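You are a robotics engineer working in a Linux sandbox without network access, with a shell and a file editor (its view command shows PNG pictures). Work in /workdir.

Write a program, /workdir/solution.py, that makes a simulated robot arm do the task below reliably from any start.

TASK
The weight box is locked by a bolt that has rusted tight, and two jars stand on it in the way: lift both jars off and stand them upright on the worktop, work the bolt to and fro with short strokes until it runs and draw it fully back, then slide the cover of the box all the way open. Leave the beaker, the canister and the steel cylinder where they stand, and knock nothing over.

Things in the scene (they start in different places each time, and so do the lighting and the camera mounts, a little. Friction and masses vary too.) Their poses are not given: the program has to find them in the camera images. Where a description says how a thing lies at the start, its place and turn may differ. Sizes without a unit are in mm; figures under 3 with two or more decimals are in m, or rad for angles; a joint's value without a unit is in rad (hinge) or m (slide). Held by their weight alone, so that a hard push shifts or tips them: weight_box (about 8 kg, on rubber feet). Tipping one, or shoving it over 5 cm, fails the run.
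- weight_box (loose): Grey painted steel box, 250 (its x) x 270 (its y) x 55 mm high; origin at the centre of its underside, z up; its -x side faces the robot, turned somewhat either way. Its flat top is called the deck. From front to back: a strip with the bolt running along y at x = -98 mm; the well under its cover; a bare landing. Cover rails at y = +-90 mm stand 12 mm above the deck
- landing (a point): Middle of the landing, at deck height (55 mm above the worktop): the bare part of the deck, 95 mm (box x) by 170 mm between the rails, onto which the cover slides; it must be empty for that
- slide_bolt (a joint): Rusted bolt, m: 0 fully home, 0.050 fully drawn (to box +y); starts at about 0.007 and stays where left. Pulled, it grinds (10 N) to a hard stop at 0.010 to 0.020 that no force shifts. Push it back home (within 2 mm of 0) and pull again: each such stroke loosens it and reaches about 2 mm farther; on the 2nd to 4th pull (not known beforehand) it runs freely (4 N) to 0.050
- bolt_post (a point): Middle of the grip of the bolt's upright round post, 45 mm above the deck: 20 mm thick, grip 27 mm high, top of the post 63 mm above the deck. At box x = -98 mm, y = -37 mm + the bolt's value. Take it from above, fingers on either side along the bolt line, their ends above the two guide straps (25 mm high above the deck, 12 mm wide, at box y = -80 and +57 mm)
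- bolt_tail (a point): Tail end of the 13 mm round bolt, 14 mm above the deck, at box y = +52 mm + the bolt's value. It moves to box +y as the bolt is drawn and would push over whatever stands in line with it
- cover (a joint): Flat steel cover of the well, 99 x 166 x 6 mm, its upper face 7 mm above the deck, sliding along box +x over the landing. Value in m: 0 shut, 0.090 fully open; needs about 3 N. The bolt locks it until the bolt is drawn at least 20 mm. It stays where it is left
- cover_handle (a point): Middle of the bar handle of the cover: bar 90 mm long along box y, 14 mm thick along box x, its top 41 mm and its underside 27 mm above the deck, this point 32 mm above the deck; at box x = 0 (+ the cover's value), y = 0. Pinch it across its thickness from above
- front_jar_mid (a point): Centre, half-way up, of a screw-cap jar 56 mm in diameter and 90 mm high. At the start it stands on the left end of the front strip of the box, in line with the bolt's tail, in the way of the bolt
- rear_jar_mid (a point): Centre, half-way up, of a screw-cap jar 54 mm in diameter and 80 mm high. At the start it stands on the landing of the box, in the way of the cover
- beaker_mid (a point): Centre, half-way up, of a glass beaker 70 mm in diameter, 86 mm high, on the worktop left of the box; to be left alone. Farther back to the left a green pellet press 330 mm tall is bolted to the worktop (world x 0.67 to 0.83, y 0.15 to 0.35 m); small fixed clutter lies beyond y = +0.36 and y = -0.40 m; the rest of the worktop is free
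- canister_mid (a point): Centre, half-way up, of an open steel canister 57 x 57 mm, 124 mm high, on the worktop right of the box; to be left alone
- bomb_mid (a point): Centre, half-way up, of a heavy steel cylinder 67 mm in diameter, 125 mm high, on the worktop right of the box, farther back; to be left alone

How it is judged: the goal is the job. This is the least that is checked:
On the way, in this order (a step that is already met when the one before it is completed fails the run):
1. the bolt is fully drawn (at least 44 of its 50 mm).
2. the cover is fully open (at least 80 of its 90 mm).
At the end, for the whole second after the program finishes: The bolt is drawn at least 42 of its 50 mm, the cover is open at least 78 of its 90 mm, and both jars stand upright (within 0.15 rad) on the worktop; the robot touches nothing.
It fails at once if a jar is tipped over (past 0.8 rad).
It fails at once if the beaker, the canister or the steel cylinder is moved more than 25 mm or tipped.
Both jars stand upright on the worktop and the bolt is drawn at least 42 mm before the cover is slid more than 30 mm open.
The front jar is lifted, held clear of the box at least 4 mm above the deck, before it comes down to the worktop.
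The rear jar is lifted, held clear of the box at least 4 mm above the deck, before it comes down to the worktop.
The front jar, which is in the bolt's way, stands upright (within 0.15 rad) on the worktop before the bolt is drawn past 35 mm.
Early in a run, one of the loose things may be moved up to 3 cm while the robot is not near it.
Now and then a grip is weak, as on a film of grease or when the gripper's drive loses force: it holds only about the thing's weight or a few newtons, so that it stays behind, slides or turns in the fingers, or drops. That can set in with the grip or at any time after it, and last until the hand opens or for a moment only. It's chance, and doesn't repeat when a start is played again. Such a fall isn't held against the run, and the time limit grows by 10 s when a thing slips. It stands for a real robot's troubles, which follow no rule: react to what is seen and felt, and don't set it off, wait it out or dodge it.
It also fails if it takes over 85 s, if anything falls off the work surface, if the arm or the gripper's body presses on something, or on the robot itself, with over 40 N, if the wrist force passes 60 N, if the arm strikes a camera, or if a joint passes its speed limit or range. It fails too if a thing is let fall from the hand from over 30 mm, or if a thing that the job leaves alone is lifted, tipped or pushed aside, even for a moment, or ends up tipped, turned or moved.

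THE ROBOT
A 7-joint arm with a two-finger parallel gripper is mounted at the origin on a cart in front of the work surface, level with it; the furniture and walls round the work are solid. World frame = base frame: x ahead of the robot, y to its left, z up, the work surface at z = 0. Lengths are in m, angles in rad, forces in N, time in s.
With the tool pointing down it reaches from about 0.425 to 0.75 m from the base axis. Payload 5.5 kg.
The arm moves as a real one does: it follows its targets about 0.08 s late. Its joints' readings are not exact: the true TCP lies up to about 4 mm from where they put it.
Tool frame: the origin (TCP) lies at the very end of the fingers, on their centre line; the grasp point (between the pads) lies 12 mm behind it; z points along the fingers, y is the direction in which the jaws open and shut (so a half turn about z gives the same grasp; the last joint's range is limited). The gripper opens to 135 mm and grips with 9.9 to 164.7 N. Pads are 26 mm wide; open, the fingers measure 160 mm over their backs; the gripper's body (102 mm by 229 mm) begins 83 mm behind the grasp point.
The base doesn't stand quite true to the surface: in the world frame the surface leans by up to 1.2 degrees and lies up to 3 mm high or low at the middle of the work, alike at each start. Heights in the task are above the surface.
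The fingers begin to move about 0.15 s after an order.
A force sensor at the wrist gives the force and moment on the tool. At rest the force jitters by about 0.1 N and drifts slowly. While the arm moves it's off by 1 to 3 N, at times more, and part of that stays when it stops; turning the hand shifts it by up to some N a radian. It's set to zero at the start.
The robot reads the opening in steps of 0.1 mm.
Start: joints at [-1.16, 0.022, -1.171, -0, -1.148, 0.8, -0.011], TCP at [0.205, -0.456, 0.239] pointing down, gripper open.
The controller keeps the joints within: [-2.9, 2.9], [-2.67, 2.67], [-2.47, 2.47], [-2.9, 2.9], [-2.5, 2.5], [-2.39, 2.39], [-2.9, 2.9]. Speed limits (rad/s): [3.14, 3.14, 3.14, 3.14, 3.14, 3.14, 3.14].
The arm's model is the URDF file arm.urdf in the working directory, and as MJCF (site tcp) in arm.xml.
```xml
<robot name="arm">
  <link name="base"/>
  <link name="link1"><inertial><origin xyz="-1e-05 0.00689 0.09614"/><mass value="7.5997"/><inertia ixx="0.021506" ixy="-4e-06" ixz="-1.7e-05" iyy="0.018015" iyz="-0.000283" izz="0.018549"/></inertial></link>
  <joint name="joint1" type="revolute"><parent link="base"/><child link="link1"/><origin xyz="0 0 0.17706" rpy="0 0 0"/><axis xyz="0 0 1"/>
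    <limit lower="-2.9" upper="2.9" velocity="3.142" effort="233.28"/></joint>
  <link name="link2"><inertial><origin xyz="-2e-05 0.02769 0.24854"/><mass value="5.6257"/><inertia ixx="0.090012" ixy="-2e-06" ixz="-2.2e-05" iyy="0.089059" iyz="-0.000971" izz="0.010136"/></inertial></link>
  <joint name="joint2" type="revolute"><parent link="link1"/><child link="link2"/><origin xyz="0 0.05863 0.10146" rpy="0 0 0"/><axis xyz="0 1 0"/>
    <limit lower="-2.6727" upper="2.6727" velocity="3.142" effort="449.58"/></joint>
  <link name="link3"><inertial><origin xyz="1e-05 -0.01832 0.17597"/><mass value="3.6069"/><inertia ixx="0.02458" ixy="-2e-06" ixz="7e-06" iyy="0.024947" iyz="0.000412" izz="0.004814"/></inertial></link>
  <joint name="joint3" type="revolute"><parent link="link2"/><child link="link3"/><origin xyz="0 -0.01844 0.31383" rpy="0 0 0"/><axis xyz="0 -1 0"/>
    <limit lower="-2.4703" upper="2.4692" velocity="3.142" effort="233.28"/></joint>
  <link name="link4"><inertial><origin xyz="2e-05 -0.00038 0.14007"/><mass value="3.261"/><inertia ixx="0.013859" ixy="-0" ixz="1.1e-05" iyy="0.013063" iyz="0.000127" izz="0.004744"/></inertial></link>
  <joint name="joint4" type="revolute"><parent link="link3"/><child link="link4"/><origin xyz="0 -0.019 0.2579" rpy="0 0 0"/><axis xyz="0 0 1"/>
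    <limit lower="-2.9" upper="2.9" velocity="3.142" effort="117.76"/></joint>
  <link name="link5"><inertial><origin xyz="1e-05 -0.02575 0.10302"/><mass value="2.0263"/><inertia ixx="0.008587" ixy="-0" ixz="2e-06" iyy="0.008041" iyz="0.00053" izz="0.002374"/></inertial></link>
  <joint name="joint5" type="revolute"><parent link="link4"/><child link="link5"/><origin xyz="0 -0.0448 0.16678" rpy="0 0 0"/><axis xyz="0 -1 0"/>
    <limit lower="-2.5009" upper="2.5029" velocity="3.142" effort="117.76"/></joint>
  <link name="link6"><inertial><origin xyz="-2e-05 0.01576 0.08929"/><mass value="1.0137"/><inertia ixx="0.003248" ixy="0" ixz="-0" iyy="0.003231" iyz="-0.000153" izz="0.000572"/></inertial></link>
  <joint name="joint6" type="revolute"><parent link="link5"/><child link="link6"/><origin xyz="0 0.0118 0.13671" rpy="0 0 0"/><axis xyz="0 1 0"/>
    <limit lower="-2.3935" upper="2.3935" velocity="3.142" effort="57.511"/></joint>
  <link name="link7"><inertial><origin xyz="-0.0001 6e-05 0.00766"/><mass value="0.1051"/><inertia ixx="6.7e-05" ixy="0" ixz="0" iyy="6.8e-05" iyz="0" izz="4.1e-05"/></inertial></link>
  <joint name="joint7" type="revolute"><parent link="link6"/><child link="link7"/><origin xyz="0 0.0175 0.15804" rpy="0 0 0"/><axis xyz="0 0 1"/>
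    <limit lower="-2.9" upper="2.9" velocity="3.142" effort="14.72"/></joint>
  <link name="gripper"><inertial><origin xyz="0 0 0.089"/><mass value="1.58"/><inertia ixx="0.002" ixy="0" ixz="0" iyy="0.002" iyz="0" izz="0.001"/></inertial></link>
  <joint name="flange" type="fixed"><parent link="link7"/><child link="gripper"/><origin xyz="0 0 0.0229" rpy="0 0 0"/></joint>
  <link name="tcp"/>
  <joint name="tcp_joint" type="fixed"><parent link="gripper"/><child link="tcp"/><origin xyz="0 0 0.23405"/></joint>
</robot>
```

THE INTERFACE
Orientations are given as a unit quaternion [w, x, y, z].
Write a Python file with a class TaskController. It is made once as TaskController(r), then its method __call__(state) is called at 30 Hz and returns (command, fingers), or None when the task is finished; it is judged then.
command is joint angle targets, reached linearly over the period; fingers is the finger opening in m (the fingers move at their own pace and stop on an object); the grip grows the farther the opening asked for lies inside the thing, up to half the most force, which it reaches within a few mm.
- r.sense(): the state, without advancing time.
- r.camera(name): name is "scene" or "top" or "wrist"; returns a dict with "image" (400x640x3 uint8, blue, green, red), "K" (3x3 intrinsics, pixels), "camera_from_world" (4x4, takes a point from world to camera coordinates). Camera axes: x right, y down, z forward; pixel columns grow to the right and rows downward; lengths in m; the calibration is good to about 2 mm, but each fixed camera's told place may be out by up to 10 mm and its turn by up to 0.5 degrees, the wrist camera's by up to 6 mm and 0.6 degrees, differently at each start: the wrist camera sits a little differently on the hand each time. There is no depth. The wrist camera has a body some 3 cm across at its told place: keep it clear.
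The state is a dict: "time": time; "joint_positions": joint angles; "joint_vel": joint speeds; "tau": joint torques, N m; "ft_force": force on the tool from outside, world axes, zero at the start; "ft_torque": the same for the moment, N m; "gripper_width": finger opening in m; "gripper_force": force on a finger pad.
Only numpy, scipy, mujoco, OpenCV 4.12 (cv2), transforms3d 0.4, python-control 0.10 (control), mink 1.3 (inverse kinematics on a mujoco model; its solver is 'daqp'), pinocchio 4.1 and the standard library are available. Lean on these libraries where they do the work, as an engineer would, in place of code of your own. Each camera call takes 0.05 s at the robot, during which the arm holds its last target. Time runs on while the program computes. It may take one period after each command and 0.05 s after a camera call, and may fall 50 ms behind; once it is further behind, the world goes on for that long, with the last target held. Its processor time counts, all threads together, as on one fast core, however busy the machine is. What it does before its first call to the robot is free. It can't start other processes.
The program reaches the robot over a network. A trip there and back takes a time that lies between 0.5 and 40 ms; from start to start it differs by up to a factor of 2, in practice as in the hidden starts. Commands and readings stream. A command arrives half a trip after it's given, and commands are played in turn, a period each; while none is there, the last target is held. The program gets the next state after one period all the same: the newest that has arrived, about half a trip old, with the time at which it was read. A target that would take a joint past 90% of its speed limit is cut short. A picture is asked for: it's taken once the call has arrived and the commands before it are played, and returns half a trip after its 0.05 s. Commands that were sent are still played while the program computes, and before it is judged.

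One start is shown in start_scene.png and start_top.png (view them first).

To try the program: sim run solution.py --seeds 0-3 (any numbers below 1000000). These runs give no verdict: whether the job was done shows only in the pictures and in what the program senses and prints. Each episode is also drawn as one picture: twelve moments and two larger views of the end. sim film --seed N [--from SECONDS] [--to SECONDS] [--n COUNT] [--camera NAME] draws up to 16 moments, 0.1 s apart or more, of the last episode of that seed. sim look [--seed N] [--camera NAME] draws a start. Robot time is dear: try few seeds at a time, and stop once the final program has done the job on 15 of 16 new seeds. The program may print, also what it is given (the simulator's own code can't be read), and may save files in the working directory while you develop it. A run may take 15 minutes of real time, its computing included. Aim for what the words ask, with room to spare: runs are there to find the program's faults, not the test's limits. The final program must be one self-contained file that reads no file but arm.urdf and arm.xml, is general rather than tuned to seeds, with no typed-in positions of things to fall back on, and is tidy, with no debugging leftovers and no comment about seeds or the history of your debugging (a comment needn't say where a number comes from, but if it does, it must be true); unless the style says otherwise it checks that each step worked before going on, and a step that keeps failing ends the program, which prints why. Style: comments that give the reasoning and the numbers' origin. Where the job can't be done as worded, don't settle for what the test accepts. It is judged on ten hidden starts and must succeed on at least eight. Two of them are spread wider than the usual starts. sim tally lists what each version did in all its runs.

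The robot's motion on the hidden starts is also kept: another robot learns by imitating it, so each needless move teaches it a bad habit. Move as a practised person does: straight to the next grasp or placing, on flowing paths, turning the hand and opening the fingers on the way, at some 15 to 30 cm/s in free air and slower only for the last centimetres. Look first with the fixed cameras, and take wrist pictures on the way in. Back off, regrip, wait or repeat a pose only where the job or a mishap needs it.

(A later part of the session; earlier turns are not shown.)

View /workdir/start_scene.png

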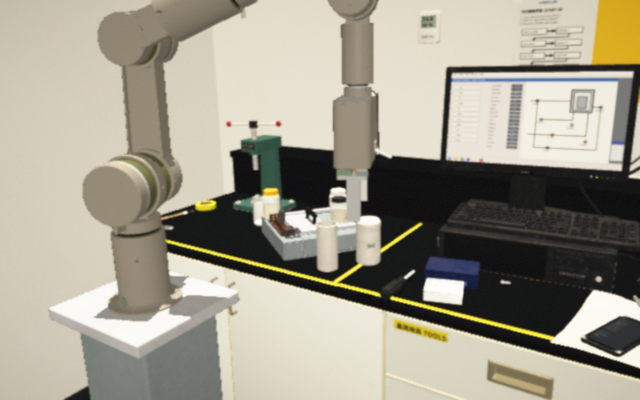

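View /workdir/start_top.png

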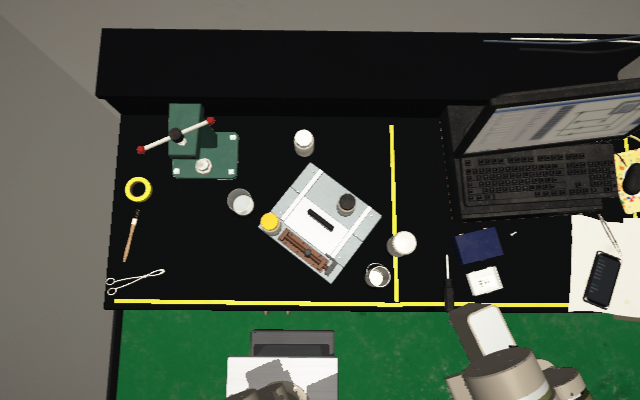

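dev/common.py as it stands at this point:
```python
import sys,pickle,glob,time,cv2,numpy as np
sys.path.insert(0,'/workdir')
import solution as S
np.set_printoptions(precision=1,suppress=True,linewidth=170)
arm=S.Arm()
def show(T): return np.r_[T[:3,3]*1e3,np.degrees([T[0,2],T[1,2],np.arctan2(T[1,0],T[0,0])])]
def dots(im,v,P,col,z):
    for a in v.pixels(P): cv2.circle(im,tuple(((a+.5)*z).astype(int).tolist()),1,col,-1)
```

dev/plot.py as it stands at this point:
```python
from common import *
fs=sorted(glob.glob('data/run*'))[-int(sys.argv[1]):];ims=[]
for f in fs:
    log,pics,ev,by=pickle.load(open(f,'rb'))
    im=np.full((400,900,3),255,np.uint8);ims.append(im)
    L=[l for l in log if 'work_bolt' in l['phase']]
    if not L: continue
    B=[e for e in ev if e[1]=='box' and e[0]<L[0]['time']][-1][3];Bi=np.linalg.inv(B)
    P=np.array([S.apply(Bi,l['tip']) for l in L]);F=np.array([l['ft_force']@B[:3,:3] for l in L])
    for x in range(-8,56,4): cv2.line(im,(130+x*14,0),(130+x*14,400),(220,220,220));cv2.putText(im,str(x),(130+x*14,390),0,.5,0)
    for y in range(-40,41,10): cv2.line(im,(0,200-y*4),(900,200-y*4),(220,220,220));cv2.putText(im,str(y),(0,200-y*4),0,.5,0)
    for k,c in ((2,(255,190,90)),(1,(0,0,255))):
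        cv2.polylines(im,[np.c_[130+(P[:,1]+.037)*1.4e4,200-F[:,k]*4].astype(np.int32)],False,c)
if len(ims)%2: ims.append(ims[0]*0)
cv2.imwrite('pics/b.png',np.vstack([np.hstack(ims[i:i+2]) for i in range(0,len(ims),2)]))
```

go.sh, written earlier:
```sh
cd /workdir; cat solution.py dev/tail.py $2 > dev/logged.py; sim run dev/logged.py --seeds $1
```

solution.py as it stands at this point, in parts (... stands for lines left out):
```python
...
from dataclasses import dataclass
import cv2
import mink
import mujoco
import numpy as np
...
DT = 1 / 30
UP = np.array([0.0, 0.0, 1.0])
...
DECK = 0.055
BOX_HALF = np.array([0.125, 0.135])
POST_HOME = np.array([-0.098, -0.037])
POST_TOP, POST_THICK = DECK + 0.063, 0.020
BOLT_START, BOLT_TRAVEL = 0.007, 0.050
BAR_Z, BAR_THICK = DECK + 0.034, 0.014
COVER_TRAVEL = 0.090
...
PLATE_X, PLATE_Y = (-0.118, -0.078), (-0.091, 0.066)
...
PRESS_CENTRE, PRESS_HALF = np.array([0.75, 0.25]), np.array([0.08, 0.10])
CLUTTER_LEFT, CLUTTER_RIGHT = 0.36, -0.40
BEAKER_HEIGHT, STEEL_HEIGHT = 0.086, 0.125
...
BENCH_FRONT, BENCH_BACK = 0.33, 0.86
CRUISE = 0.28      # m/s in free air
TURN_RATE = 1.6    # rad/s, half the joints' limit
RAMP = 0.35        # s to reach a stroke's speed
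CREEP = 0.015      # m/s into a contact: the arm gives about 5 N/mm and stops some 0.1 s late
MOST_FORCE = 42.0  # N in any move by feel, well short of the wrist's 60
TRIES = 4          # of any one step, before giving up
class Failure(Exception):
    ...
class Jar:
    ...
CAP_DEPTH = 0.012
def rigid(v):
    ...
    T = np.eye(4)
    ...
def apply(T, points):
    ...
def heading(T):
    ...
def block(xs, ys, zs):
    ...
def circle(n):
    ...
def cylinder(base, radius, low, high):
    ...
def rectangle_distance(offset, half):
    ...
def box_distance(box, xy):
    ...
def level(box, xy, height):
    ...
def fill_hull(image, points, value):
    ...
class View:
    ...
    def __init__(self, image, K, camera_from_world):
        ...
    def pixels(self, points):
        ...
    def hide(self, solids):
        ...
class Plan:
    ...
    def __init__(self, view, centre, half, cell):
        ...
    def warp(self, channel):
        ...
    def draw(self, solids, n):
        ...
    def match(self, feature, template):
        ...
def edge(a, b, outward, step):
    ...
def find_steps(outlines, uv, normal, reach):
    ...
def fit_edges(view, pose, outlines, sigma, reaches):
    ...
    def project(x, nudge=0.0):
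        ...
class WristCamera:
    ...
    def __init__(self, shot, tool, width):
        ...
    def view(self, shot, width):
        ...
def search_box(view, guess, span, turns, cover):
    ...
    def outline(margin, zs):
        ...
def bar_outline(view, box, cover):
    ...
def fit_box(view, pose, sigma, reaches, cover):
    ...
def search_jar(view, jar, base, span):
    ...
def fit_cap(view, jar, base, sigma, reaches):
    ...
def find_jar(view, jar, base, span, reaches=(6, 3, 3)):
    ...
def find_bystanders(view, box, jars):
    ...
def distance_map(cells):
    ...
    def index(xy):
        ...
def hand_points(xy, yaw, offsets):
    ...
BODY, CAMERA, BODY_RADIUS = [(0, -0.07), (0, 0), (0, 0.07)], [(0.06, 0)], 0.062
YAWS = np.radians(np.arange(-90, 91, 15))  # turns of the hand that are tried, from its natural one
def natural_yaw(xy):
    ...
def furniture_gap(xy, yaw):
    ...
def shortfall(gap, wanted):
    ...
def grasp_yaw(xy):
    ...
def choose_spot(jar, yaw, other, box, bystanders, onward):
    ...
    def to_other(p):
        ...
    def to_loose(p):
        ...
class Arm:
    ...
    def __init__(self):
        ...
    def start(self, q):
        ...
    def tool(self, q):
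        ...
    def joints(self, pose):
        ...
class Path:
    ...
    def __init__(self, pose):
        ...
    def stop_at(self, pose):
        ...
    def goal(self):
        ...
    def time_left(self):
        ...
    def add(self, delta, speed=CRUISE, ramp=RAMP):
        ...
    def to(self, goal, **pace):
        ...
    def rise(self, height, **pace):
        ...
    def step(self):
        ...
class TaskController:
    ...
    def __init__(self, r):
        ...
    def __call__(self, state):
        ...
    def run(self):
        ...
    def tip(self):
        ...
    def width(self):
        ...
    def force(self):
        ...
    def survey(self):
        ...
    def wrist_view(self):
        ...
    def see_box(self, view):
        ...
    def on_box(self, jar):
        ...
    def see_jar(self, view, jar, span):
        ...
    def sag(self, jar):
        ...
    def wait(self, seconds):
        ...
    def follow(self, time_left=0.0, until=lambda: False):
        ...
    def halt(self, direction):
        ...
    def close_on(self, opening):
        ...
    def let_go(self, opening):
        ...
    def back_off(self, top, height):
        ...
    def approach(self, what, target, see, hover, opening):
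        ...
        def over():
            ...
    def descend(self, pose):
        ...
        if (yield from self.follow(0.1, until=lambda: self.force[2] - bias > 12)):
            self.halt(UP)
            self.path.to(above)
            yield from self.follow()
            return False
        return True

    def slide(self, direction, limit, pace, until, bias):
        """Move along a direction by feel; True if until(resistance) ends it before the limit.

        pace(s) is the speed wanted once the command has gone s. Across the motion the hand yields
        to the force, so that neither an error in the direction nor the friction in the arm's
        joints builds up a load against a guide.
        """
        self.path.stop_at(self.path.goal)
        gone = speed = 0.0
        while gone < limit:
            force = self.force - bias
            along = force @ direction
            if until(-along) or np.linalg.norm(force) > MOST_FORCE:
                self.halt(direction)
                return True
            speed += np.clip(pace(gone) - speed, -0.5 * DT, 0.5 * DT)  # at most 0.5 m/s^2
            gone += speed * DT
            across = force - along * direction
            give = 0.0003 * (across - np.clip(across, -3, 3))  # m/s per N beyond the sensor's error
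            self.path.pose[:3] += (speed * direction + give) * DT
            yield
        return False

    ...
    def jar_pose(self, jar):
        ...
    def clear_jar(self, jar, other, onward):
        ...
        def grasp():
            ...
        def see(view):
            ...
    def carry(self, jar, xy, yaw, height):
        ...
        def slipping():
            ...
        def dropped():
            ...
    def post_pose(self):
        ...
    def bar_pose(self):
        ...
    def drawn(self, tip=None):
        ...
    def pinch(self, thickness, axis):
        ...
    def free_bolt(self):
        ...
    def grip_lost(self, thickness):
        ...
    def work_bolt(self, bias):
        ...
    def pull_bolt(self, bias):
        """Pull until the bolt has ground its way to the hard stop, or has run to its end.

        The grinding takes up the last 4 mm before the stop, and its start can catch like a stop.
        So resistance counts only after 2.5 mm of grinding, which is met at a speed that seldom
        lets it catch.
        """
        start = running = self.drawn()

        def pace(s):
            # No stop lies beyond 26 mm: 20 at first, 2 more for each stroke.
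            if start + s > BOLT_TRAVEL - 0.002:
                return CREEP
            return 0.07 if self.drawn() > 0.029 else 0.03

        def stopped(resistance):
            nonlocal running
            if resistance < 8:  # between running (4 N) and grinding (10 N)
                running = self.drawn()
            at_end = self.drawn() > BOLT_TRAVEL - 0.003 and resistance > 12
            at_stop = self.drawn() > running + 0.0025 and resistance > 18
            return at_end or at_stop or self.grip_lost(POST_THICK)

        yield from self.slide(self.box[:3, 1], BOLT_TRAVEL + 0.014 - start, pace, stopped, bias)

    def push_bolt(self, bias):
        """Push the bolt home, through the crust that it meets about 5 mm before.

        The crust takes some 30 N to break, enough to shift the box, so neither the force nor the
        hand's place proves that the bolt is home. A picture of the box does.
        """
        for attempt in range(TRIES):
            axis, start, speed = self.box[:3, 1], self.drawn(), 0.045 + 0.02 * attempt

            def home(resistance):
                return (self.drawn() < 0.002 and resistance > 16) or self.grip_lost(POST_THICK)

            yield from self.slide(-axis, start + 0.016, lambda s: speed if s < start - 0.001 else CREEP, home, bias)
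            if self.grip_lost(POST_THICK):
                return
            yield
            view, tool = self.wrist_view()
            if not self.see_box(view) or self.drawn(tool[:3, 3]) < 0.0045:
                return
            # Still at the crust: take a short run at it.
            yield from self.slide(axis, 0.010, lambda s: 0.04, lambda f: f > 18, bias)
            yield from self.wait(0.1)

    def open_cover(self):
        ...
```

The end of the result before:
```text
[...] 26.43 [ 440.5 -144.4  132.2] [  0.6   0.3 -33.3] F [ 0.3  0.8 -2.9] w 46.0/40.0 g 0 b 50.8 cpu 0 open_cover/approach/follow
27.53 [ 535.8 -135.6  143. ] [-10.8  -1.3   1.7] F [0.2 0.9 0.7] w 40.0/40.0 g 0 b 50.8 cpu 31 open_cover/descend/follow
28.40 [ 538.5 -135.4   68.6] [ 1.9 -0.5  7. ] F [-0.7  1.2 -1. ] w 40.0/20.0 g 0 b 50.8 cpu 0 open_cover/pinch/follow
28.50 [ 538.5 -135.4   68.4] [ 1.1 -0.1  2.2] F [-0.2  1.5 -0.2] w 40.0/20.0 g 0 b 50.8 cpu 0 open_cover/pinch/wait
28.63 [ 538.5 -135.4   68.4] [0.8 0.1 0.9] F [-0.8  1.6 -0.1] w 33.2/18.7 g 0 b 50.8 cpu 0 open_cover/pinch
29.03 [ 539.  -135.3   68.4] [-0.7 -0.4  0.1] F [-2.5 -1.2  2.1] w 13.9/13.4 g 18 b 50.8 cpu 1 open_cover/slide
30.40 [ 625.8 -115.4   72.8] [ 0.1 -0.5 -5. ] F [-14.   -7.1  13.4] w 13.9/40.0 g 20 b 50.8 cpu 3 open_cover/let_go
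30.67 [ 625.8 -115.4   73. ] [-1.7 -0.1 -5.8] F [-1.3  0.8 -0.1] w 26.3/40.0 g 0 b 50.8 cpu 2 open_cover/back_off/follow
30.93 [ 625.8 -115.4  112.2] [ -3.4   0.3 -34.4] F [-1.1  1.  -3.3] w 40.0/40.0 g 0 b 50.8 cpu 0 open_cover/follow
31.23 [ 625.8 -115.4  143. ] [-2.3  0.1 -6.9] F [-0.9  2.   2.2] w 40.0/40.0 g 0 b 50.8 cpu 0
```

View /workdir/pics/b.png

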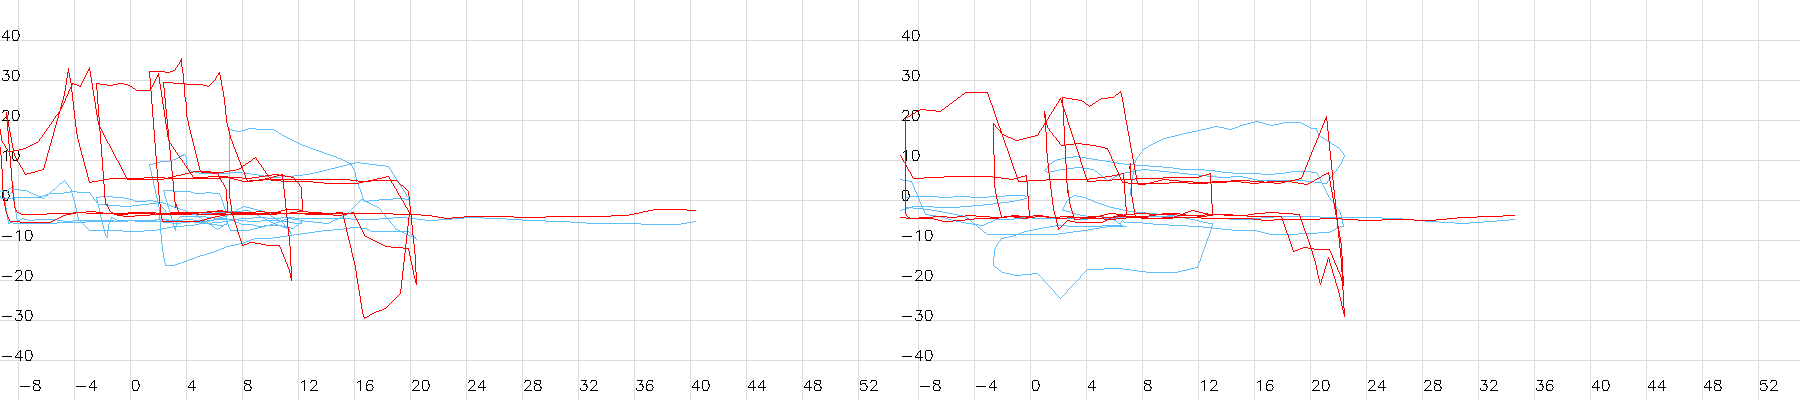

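View /workdir/pics/film_11_2.png

```bash
cd /workdir; python - <<'E'
s=open('solution.py').read()
s=s.replace("def slide(self, direction, limit, pace, until, bias):","def slide(self, direction, limit, pace, until, bias, lean=0.0):")
s=s.replace("across = force - along * direction","across = force - along * direction - lean * UP")
s=s.replace("pace, stopped, bias)","pace, stopped, bias, LEAN)").replace("else CREEP, home, bias)","else CREEP, home, bias, LEAN)").replace("lambda f: f > 18, bias)","lambda f: f > 18, bias, LEAN)")
s=s.replace("TRIES = 4 ","LEAN = 12.0\nTRIES = 4 ").replace("0.045 + 0.02 * attempt","0.08 + 0.015 * attempt")
open('solution.py','w').write(s)
E
cat > dev/x1.py <<'E'
class TaskController(TaskController):
    def clear_jar(s,*a):
        return
        yield
    def grip_lost(s,t):
        if s.drawn()>.029: raise Failure('probe free')
        return super().grip_lost(t)
E
cat > dev/bx.py <<'E'
from common import *
for f in sorted(glob.glob('data/run*'))[-int(sys.argv[1]):]:
    log,pics,ev,by=pickle.load(open(f,'rb'))
    L=[l for l in log if 'work_bolt' in l['phase']]
    if not L: continue
    E=[e for e in ev if e[1]=='box'];B=[e for e in E if e[0]<L[0]['time']][-1][3];Bi=np.linalg.inv(B)
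    ph=[l['phase'].split('/')[2] for l in L if l['phase'].count('/')>1]
    print('post shift',np.array([S.apply(Bi@e[3],[-.098,-.037,0])[1]+.037 for e in E if e[0]>L[0]['time']])*1e3,'pulls',1+sum(a!=b and b=='pull_bolt' for a,b in zip(ph,ph[1:])),'z',np.ptp([l['tip'][2] for l in L]).round(4),'t %.1f'%(L[-1]['time']-L[0]['time']))
E
python dev/bx.py 2; bash dev/go.sh 0-2 dev/x1.py; python dev/plot.py 3; python dev/bx.py 3
```

View /workdir/pics/b.png

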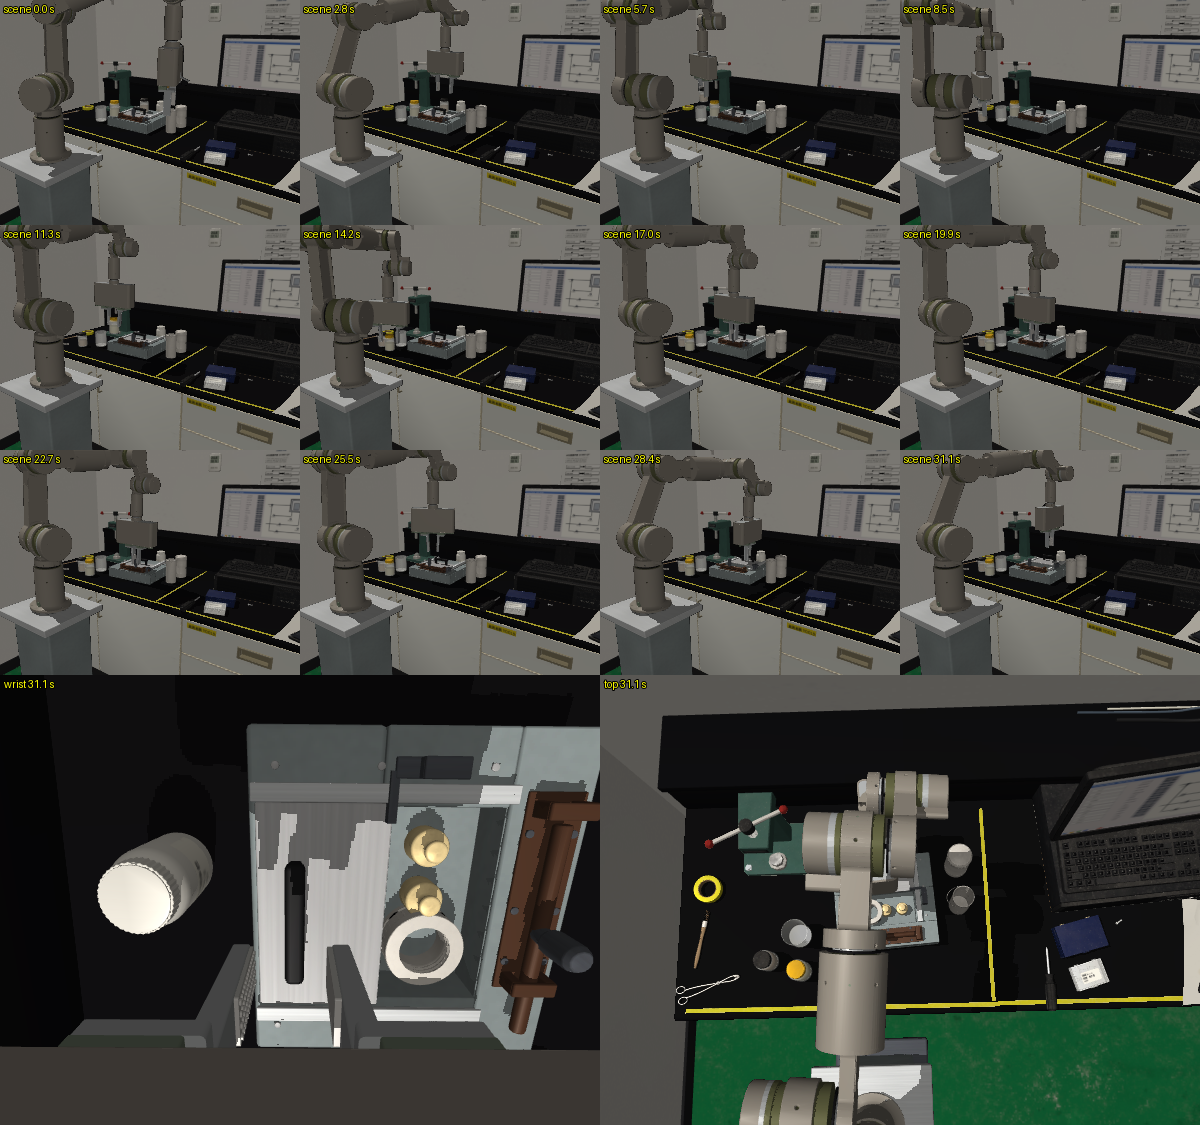

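```text
post shift [  1.   -3.5  -8.3 -10.  -10.   -9.8] pulls 4 z 0.0022 t 9.5
post shift [  0.9  -3.6  -8.8 -14.5 -15.2 -16.6] pulls 3 z 0.0037 t 7.6
seed 0: ran (10.01 s)
  peaks (forces smoothed over 0.04 s; joint_speed as a share of its limit): {'wrist_N': 34.1, 'joint_speed': 0.21}
  printed:
    stopped at 8.7 s: probe free
seed 1: ran (9.41 s)
  peaks (forces smoothed over 0.04 s; joint_speed as a share of its limit): {'wrist_N': 43.02, 'joint_speed': 0.19}
  printed:
    stopped at 8.1 s: probe free
seed 2: ran (8.81 s)
  peaks (forces smoothed over 0.04 s; joint_speed as a share of its limit): {'wrist_N': 35.89, 'joint_speed': 0.2}
  printed:
    stopped at 7.5 s: probe free
seed 0 drawn, picture: /workdir/pics/film_14_0.png
seed 1 drawn, picture: /workdir/pics/film_14_1.png
seed 2 drawn, picture: /workdir/pics/film_14_2.png
3 run
post shift [-0.8 -0.8] pulls 3 z 0.0033 t 3.9
post shift [1.1 1.1 1.1] pulls 4 z 0.0041 t 5.3
post shift [1.2 1.1 1.2 1. ] pulls 3 z 0.0044 t 5.0
```

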